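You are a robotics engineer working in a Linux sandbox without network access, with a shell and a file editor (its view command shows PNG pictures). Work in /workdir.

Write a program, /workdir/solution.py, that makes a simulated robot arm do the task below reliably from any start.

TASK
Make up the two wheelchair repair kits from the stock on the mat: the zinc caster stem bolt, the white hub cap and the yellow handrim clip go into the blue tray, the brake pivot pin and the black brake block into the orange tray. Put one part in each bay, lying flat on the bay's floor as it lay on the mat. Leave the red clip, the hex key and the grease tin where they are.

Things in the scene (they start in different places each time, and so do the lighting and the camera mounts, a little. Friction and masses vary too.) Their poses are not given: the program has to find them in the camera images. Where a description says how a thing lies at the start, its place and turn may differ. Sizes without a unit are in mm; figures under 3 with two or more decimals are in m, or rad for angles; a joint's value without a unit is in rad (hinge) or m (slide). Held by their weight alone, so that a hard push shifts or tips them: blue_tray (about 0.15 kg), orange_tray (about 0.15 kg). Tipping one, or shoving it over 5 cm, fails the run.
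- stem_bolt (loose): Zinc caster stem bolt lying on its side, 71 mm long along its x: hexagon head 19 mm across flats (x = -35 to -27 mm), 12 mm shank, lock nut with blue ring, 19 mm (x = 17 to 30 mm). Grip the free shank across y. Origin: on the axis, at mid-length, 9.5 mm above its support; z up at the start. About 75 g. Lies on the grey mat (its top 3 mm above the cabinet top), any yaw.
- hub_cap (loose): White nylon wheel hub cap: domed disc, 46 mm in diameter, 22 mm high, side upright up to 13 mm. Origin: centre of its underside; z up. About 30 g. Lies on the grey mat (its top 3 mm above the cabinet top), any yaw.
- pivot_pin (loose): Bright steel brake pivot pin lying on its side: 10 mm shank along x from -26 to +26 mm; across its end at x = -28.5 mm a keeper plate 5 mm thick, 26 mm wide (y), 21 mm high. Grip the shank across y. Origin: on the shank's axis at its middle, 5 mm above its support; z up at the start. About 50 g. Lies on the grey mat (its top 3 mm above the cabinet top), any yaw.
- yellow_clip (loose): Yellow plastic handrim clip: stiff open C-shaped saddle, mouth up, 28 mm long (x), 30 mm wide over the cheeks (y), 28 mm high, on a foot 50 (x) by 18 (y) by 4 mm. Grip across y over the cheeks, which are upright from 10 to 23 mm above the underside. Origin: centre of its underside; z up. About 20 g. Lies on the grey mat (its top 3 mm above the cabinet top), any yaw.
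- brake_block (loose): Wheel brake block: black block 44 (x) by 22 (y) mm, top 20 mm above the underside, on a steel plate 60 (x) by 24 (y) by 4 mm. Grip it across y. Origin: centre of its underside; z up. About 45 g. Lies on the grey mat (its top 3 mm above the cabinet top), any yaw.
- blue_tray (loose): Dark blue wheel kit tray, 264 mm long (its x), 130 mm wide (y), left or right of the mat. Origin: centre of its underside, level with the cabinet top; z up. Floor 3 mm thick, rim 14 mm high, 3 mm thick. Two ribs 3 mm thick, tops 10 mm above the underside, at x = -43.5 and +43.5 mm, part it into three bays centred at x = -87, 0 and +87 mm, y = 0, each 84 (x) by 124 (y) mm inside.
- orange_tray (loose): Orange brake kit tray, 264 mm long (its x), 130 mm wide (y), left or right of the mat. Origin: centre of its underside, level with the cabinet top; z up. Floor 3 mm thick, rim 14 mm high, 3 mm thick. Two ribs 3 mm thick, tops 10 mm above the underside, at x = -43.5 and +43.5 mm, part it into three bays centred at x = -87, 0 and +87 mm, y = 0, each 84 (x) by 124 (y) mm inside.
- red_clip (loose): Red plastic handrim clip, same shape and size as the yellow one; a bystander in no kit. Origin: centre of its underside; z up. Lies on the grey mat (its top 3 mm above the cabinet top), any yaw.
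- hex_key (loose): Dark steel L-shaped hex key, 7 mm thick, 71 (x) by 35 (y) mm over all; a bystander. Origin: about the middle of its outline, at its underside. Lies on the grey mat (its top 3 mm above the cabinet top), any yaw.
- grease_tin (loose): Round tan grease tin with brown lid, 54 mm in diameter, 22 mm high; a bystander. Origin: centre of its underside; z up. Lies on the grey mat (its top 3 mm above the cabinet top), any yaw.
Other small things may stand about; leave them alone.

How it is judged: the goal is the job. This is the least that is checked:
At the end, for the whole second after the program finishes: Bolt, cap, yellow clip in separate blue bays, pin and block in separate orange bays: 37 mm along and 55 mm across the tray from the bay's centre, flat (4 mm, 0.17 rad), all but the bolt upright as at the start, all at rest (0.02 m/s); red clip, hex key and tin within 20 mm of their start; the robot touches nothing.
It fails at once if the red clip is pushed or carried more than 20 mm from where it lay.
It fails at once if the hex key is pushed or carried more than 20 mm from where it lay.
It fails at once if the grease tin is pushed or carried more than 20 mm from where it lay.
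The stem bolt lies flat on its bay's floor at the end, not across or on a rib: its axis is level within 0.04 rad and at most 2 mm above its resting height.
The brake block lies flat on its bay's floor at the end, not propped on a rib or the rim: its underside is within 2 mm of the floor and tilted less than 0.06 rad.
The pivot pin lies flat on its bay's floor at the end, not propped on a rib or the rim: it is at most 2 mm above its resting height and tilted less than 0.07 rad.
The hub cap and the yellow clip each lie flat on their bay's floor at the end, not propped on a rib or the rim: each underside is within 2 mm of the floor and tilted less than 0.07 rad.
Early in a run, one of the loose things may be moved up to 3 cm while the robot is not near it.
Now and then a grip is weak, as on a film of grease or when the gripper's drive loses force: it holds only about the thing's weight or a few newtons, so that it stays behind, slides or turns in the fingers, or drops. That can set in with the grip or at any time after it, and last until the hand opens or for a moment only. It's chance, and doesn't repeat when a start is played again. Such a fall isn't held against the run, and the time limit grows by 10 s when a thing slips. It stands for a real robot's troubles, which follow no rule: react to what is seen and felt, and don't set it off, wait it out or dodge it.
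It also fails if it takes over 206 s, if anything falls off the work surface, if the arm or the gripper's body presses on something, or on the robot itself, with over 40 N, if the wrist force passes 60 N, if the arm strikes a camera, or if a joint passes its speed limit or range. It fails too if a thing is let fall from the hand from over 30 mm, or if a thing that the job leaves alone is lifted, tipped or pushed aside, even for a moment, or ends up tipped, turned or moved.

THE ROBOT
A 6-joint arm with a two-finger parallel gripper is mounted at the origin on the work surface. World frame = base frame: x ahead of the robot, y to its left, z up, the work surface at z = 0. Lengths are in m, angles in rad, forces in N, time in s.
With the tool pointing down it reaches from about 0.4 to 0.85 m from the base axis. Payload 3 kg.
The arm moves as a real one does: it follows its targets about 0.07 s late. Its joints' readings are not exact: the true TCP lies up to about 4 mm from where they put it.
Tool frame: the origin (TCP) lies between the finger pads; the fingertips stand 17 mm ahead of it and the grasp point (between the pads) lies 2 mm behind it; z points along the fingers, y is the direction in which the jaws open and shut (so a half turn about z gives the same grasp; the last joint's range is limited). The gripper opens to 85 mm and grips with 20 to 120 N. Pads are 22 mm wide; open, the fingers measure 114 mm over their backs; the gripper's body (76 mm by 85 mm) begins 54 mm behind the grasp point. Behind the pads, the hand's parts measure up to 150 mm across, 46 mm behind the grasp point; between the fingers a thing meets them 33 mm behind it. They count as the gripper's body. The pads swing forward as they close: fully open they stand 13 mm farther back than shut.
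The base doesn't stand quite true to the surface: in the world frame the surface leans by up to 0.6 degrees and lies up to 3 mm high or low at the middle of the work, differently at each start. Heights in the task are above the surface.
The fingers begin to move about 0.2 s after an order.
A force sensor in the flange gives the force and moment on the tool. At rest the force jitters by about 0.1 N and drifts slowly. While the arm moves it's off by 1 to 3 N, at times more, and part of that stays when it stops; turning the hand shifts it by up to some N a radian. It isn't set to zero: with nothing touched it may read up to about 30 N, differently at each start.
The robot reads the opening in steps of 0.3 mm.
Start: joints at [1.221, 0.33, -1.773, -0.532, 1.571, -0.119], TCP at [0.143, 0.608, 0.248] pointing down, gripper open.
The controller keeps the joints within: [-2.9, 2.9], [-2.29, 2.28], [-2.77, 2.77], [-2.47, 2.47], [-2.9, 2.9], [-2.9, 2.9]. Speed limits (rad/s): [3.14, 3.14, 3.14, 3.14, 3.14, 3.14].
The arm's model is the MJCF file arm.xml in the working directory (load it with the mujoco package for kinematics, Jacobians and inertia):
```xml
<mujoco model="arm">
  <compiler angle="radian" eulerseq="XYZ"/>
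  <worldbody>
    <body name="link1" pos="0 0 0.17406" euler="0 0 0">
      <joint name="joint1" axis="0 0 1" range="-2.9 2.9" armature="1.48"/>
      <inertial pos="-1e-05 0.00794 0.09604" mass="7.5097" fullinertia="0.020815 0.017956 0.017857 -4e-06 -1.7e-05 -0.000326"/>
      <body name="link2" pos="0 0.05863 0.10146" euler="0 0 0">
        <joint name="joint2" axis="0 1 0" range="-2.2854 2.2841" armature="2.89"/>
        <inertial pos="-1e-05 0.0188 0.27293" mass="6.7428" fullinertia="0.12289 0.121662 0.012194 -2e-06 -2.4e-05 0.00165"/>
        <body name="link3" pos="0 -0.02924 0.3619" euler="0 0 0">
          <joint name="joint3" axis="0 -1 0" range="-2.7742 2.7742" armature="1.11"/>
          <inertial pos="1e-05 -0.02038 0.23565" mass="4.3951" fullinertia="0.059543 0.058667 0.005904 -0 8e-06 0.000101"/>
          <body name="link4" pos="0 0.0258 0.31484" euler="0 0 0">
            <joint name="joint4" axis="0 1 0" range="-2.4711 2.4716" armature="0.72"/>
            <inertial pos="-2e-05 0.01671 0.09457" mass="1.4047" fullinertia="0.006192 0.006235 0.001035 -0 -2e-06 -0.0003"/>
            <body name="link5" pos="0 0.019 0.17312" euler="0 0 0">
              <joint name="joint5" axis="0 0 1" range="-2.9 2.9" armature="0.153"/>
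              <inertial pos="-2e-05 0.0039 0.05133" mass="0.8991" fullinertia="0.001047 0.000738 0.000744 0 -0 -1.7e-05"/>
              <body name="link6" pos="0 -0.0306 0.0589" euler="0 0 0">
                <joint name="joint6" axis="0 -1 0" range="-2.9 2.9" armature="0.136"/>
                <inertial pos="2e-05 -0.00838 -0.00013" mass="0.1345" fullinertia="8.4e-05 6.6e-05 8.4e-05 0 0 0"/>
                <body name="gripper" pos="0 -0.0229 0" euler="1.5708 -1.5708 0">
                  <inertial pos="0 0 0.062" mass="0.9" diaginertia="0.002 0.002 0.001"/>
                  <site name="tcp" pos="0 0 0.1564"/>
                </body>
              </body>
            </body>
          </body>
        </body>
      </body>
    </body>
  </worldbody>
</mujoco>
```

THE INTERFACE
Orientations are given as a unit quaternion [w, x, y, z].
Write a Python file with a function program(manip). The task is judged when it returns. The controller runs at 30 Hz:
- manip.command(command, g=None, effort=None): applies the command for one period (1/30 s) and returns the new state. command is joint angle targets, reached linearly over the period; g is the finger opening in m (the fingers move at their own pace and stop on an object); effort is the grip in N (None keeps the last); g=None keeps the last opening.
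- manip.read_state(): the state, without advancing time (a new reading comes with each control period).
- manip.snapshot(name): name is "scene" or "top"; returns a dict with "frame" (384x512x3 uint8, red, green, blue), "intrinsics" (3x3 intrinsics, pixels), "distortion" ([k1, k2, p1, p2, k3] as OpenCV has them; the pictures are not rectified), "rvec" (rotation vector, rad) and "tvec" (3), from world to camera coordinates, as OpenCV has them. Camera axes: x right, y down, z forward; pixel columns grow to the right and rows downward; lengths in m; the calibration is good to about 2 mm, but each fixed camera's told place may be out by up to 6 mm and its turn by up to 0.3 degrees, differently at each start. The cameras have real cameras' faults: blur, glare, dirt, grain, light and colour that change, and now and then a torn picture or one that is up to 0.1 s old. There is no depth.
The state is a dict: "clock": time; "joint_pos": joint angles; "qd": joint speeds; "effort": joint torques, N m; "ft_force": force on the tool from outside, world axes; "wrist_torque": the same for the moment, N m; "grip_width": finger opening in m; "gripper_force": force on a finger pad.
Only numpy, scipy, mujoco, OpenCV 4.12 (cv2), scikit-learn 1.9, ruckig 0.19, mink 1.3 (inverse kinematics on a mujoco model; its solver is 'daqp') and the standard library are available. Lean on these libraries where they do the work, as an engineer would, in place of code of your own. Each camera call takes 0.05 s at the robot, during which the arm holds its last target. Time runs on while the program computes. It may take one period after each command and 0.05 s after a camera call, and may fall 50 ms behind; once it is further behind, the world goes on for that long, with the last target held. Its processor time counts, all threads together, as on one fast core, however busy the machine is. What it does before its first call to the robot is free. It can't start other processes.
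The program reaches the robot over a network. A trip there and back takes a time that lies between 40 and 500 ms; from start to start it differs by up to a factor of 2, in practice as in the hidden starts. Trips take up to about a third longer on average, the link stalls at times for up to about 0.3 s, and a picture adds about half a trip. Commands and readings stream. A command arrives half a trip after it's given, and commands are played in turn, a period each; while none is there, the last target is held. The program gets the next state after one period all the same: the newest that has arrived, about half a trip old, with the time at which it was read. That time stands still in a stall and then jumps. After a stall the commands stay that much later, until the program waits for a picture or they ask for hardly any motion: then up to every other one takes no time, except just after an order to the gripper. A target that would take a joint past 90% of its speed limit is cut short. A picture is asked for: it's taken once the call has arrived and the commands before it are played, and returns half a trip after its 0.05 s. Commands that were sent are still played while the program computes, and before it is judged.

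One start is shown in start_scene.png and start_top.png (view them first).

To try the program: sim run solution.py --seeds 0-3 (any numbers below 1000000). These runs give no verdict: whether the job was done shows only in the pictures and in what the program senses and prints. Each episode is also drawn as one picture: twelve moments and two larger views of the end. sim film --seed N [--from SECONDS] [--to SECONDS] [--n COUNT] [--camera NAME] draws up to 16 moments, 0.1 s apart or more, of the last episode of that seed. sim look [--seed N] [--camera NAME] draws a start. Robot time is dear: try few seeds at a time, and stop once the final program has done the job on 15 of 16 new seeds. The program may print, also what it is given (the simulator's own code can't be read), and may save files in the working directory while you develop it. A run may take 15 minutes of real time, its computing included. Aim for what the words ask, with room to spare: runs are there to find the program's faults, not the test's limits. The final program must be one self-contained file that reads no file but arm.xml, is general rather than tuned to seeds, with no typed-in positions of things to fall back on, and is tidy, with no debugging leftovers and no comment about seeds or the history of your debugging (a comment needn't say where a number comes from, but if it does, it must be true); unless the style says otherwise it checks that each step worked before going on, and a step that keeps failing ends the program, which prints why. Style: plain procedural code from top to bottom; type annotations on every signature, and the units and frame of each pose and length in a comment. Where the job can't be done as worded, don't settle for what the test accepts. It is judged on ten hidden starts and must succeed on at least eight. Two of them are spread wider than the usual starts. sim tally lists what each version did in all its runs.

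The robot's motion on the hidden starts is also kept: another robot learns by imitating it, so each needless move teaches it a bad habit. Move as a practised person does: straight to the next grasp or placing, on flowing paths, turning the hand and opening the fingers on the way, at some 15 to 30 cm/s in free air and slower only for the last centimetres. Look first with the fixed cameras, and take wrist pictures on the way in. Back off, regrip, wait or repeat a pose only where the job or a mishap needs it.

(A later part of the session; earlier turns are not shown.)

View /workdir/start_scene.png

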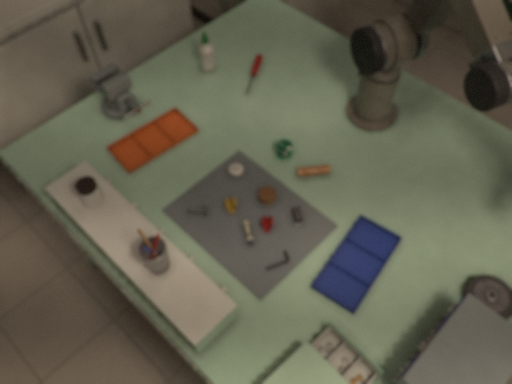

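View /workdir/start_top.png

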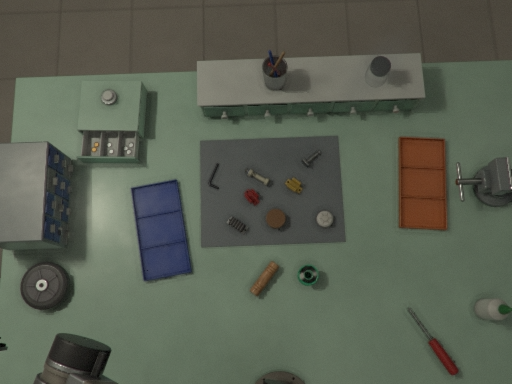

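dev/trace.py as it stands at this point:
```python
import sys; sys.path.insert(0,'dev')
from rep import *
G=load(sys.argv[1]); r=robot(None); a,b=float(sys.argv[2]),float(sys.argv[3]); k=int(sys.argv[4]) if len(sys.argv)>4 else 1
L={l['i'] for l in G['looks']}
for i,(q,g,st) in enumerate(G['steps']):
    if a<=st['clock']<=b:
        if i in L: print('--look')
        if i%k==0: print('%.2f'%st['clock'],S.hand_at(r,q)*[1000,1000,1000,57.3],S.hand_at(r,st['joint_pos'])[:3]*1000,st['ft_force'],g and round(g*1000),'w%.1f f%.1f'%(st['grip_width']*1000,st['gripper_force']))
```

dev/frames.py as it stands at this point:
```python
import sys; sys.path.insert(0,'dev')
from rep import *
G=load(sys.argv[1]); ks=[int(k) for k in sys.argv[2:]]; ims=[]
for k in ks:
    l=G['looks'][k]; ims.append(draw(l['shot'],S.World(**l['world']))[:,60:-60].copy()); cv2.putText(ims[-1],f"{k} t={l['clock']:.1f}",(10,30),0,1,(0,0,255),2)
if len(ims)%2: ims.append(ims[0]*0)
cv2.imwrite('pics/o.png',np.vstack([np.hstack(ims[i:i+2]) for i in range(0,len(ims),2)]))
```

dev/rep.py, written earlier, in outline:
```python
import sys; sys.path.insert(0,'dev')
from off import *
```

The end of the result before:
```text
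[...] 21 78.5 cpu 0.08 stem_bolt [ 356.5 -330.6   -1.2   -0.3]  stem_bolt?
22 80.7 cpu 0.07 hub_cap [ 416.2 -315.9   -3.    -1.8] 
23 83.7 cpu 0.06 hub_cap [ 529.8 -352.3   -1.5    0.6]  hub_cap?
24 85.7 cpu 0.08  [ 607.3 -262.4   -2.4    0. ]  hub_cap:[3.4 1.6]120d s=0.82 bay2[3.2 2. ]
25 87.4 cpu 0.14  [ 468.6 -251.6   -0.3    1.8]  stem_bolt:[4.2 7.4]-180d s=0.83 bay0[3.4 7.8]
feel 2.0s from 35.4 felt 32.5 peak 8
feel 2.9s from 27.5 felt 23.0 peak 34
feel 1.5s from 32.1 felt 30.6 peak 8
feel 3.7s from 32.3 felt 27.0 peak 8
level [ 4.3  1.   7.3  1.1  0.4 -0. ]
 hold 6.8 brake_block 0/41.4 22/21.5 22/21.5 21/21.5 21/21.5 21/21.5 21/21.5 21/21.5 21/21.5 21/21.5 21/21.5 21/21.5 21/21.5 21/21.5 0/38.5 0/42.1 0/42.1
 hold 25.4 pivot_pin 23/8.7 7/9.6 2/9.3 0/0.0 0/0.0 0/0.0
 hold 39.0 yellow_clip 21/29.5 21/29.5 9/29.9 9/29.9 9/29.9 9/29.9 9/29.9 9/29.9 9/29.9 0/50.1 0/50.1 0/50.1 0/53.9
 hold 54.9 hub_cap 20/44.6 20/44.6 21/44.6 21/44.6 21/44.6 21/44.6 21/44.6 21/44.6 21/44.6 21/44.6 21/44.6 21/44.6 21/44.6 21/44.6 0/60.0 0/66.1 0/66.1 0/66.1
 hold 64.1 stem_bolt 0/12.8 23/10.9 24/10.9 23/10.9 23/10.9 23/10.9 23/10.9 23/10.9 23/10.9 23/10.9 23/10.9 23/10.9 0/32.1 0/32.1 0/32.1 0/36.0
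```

```bash
cd /workdir; python dev/trace.py 5 40.8 48 3; python dev/frames.py 7 3 4 7 15 17 19
```

View /workdir/pics/film_14_5.png

View /workdir/pics/o.png

```text
40.88 [653.2  47.3  26.6  44. ] [650.3  46.   58.7] [ 2.7 -8.1 -0.5] 0.0 w36.0 f0.0
--look
41.75 [653.2  47.3  26.6  44. ] [653.2  47.3  26.6] [ 3.6 -7.5  2.9] None w10.9 f23.4
41.85 [653.2  47.3  29.   44. ] [653.2  47.3  26.6] [ 3.3 -7.6  3.5] None w10.9 f23.5
41.95 [653.2  47.3  38.8  44. ] [653.2  47.3  26.6] [ 3.4 -7.5  2.9] None w10.9 f23.5
42.07 [653.2  47.1  54.6  44.1] [653.2  47.3  26.6] [ 3.6 -7.3  3. ] None w10.9 f23.5
42.17 [652.4  43.7  70.4  44.3] [653.2  47.3  26.6] [ 3.2 -7.5  3.3] None w10.9 f23.5
42.27 [650.1  32.8  80.2  45.2] [653.2  47.3  26.6] [ 3.8 -7.7  3.2] None w10.9 f23.5
42.36 [646.   13.5  82.6  46.8] [653.9  47.3  30.8] [ 2.8 -7.  -3.9] None w10.9 f23.1
42.43 [640.6 -11.9  82.6  48.8] [654.8  47.3  41. ] [ 2.5 -7.4 -4.8] None w10.9 f23.1
42.53 [634.9 -39.   82.6  51. ] [656.4  47.2  58.9] [ 1.9 -6.1 -2.5] None w10.9 f23.1
42.67 [629.1 -66.1  82.6  53.2] [655.2  43.2  78.2] [ 2.9 -5.5 -1.6] None w10.9 f23.1
42.75 [623.3 -93.2  82.6  55.3] [652.8  34.6  82.2] [ 3.7 -4.9 -1. ] None w10.9 f23.1
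42.85 [ 617.6 -120.3   82.6   57.5] [647.3  14.7  82.2] [ 2.5 -7.5 -2.6] None w10.9 f23.1
42.97 [ 611.8 -147.4   82.6   59.7] [640.2 -15.8  81.2] [ 1.7 -5.3 -2.1] None w10.9 f23.1
43.06 [ 606.  -174.5   82.6   61.9] [635.1 -40.9  81.3] [ 3.9 -5.8 -2.8] None w10.9 f23.1
43.13 [ 600.3 -201.6   82.6   64.1] [631.  -61.4  81.3] [ 0.8 -7.3 -1.7] None w10.9 f23.1
43.22 [ 594.5 -228.8   82.6   66.2] [626.3 -84.1  81.3] [ 2.5 -6.3 -0.5] None w10.9 f23.1
43.36 [ 588.8 -255.9   82.6   68.4] [ 620.4 -112.8   81.3] [ 3.2 -4.2 -1.4] None w10.9 f23.1
43.41 [ 583.  -283.    82.6   70.6] [ 618.  -124.8   81.3] [ 1.3 -6.6 -2.5] None w10.9 f23.1
43.51 [ 577.2 -310.1   82.6   72.8] [ 611.9 -151.7   81.3] [ 2.8 -5.8 -1.1] None w10.9 f23.1
43.66 [ 571.5 -337.2   82.6   74.9] [ 602.5 -192.2   82.9] [ 4.2 -8.1 -3. ] None w10.9 f23.1
43.75 [ 565.7 -364.3   82.6   77.1] [ 598.5 -217.6   85.6] [ 2.  -7.  -1.9] None w10.9 f23.1
43.83 [ 560.  -391.4   82.6   79.3] [ 593.8 -240.2   85.8] [ 2.6 -6.3 -2.2] None w10.9 f23.1
43.93 [ 554.3 -417.8   82.5   81.4] [ 588.2 -267.4   85.9] [ 2.9 -7.2 -1.2] None w10.9 f23.1
44.03 [ 549.7 -439.6   80.8   83.2] [ 582.7 -294.6   85.9] [ 0.3 -6.2 -1. ] None w10.9 f23.1
44.17 [ 546.8 -453.3   75.4   84.3] [ 575.3 -330.8   86. ] [ 0.8 -7.4  0.2] None w10.9 f23.1
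44.27 [ 545.6 -458.9   65.8   84.7] [ 569.2 -360.2   86. ] [ 1.1 -8.1 -0.7] None w10.9 f23.1
44.38 [ 545.4 -459.7   53.9   84.8] [ 563.7 -387.4   86.1] [ 1.6 -7.7 -2.5] None w10.9 f23.1
44.45 [ 545.4 -459.7   42.    84.8] [ 559.6 -407.4   86. ] [ 0.1 -7.1 -3.3] None w10.9 f23.1
44.52 [ 545.4 -459.7   32.4   84.8] [ 555.7 -425.7   85.5] [ 1.2 -7.4 -2.2] None w10.9 f23.1
44.62 [ 545.4 -459.7   27.    84.8] [ 552.1 -442.9   82.6] [ 1.9 -8.5 -0.4] None w10.9 f23.1
44.75 [ 545.4 -459.7   25.3   84.8] [ 547.8 -454.1   69.6] [ 1.5 -9.8 -2.8] None w10.9 f23.1
44.84 [ 545.4 -459.7   25.1   84.8] [ 546.7 -456.7   58.1] [ 2.1 -8.4 -1. ] 21 w10.9 f23.1
--look
45.73 [ 545.4 -459.7   26.2   84.8] [ 545.4 -459.7   25.1] [ 1.3 -7.7 -1.4] None w20.9 f0.0
45.83 [ 545.4 -459.7   33.3   84.8] [ 545.4 -459.7   25.1] [ 1.1 -7.3 -1.4] None w20.9 f0.0
45.92 [ 544.9 -460.1   47.3   84.8] [ 545.4 -459.7   25.1] [ 0.9 -7.5 -1.6] None w20.9 f0.0
45.99 [ 540.9 -463.4   62.3   84.8] [ 545.4 -459.7   25.1] [ 1.2 -7.6 -1.4] 36 w20.9 f0.0
46.11 [ 531.2 -471.6   72.2   84.8] [ 545.4 -459.7   25.1] [ 1.  -7.5 -1.5] 36 w20.9 f0.0
46.22 [ 517.5 -483.1   74.6   84.8] [ 545.4 -459.7   25.2] [ 0.8 -7.1 -3.2] 36 w20.9 f0.0
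46.32 [ 503.3 -495.    74.7   84.8] [ 546.3 -460.5   34.4] [ 1.4 -8.4 -2.6] 36 w20.9 f0.0
46.38 [ 491.8 -504.6   74.7   84.8] [ 546.9 -461.5   45.6] [ 1.6 -6.7 -1.7] 36 w20.9 f0.0
46.52 [ 486.1 -509.4   74.7   84.8] [ 542.  -466.9   66.2] [ 1.5 -6.  -1. ] 36 w20.9 f0.0
46.62 [ 484.7 -510.5   74.7   84.8] [ 530.7 -474.8   73.7] [ 1.7 -6.6 -1.1] 36 w28.2 f0.0
```

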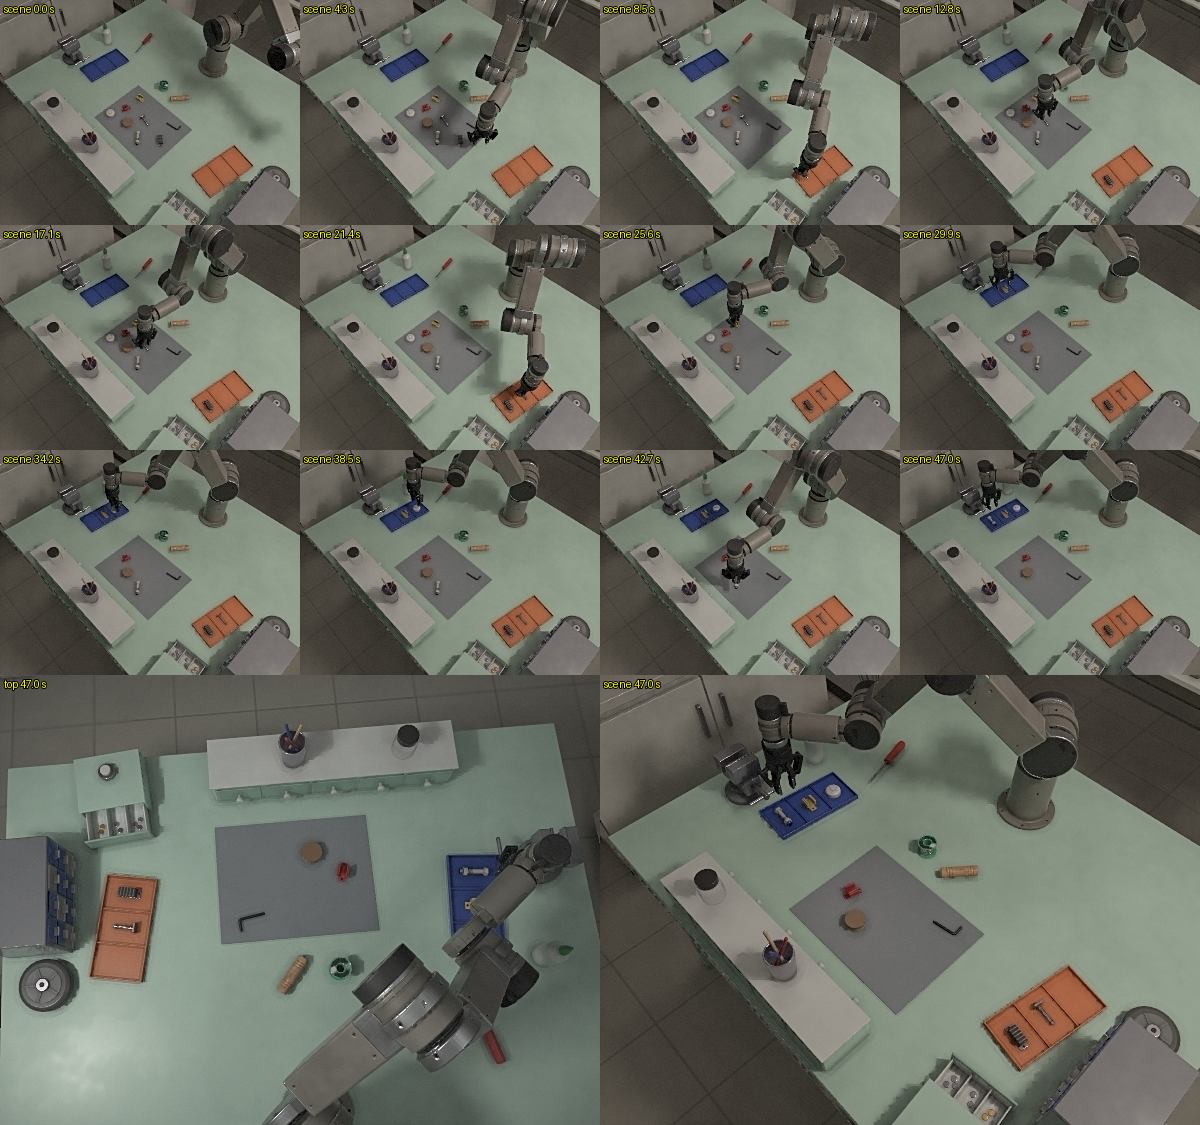

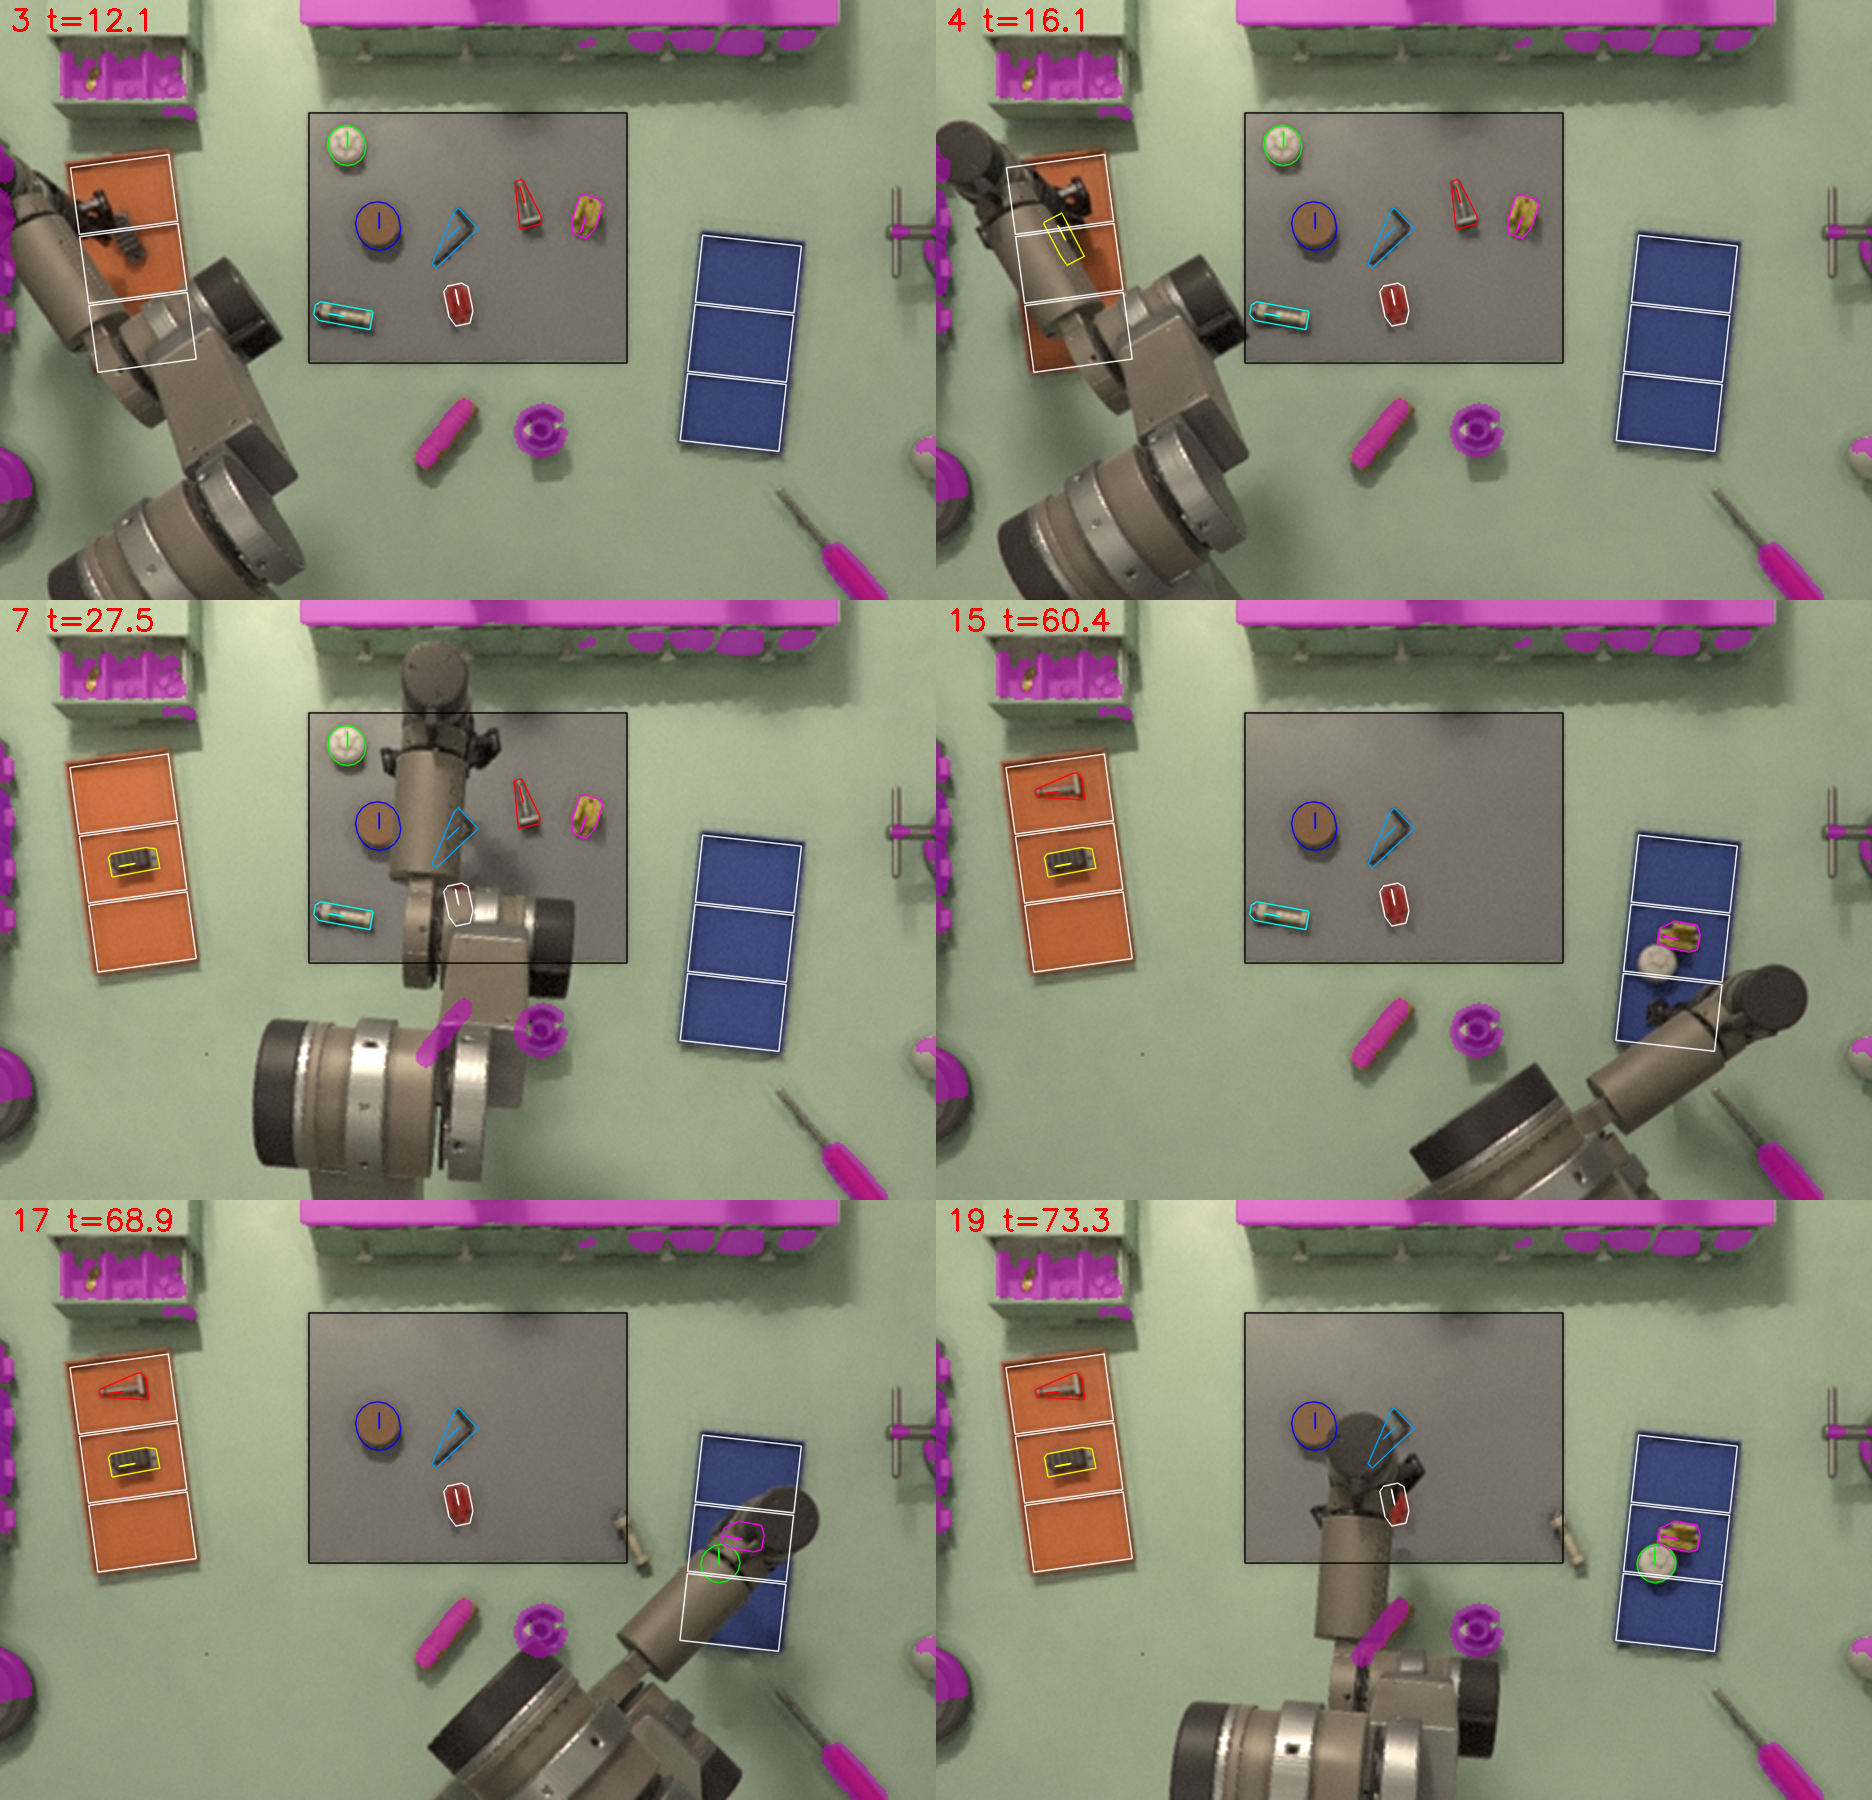

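```bash
cd /workdir; cat > dev/marks2.py <<'E'
import sys,glob; sys.path.insert(0,'dev')
from rep import *
np.set_printoptions(precision=2)
def score(light,place,eye,trials,mode):
    away=place-eye[:2]; span={'a':1.75,'b':1.75,'c':2.3,'d':2.3}[mode]
    t=np.arctan2(away[1],away[0])+np.linspace(-span,span,40); rim=np.c_[np.cos(t),np.sin(t)]
    o,i,i2=(S.sampled(light,place+trials[:,None]+(S.MARK_RADIUS+d)*rim) for d in(.0013,-.0013,-.004))
    e=np.linalg.norm(o-i,axis=2)
    if mode=='a': return np.sqrt(e).mean(1)
    flat=np.linalg.norm(i2-i2.mean(1,keepdims=True),axis=2).mean(1)
    if mode=='d': return np.log(e+.03).mean(1)/4+1-1.5*flat
    return np.sqrt(np.minimum(e,.6)).mean(1)-1.5*flat
res={m:[] for m in 'abcd'}
for f in sorted(glob.glob('runs/s*.pkl')):
    G=pickle.load(open(f,'rb')); rows={m:[] for m in res}
    for k,l in enumerate(G['looks'][1:],1):
        r=robot(None,l['q']); eye=l['world']['eye']; place=r.hand[:2]*(1+S.MARK_OUT/np.linalg.norm(r.hand[:2])); light=np.log(S.rectified(l['shot'],r.hand[2]+S.MARK_UP)[0])
        for m in res:
            sh=np.zeros(2)
            for st in(.0012,.0003):
                tr=sh+st*(np.indices((25,25)).reshape(2,-1).T-12); e=score(light,place,eye,tr,m); sh=tr[e.argmax()]
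            rows[m].append(np.r_[k,sh*1000,e.max()])
    for m in res:
        a=np.array(rows[m]); d=a[:,1:3]-np.median(a[:,1:3],0); res[m]+=[(f,int(x[0]),np.linalg.norm(y),x[3]) for x,y in zip(a,d)]
for m in res:
    d=np.array([x[2:] for x in res[m]]); print(m,len(d),'median %.2f'%np.median(d[:,0]),'score pct',np.percentile(d[:,1],[0,2,10,50]),[(x[0][5:-4],x[1],round(float(x[2]),1),round(float(x[3]),2)) for x in res[m] if x[2]>4.5 and 's2' not in x[0]])
E
python dev/marks2.py
```

```text
a 117 median 1.28 score pct [0.51 0.61 0.73 0.96] [('s1', 11, 5.6, 1.11), ('s3', 9, 5.5, 0.75), ('s4', 3, 5.2, 1.14), ('s7', 7, 19.5, 0.51), ('s7', 12, 6.4, 0.84)]
b 117 median 1.96 score pct [0.18 0.23 0.38 0.58] [('s1', 11, 6.4, 0.67), ('s3', 12, 5.2, 0.18), ('s4', 3, 5.4, 0.69), ('s4', 12, 4.8, 0.52), ('s6', 3, 5.4, 0.58)]
c 117 median 1.88 score pct [0.17 0.19 0.31 0.51] [('s1', 9, 5.0, 0.61), ('s1', 11, 4.6, 0.65), ('s4', 3, 5.7, 0.62), ('s4', 12, 5.2, 0.5), ('s5', 3, 6.2, 0.28), ('s7', 3, 4.6, 0.38), ('s7', 7, 12.3, 0.2)]
d 117 median 1.62 score pct [0.34 0.36 0.49 0.7 ] [('s1', 11, 5.3, 0.9), ('s4', 3, 5.4, 0.85), ('s5', 3, 5.6, 0.44), ('s7', 3, 4.6, 0.54), ('s7', 7, 11.9, 0.36)]
```

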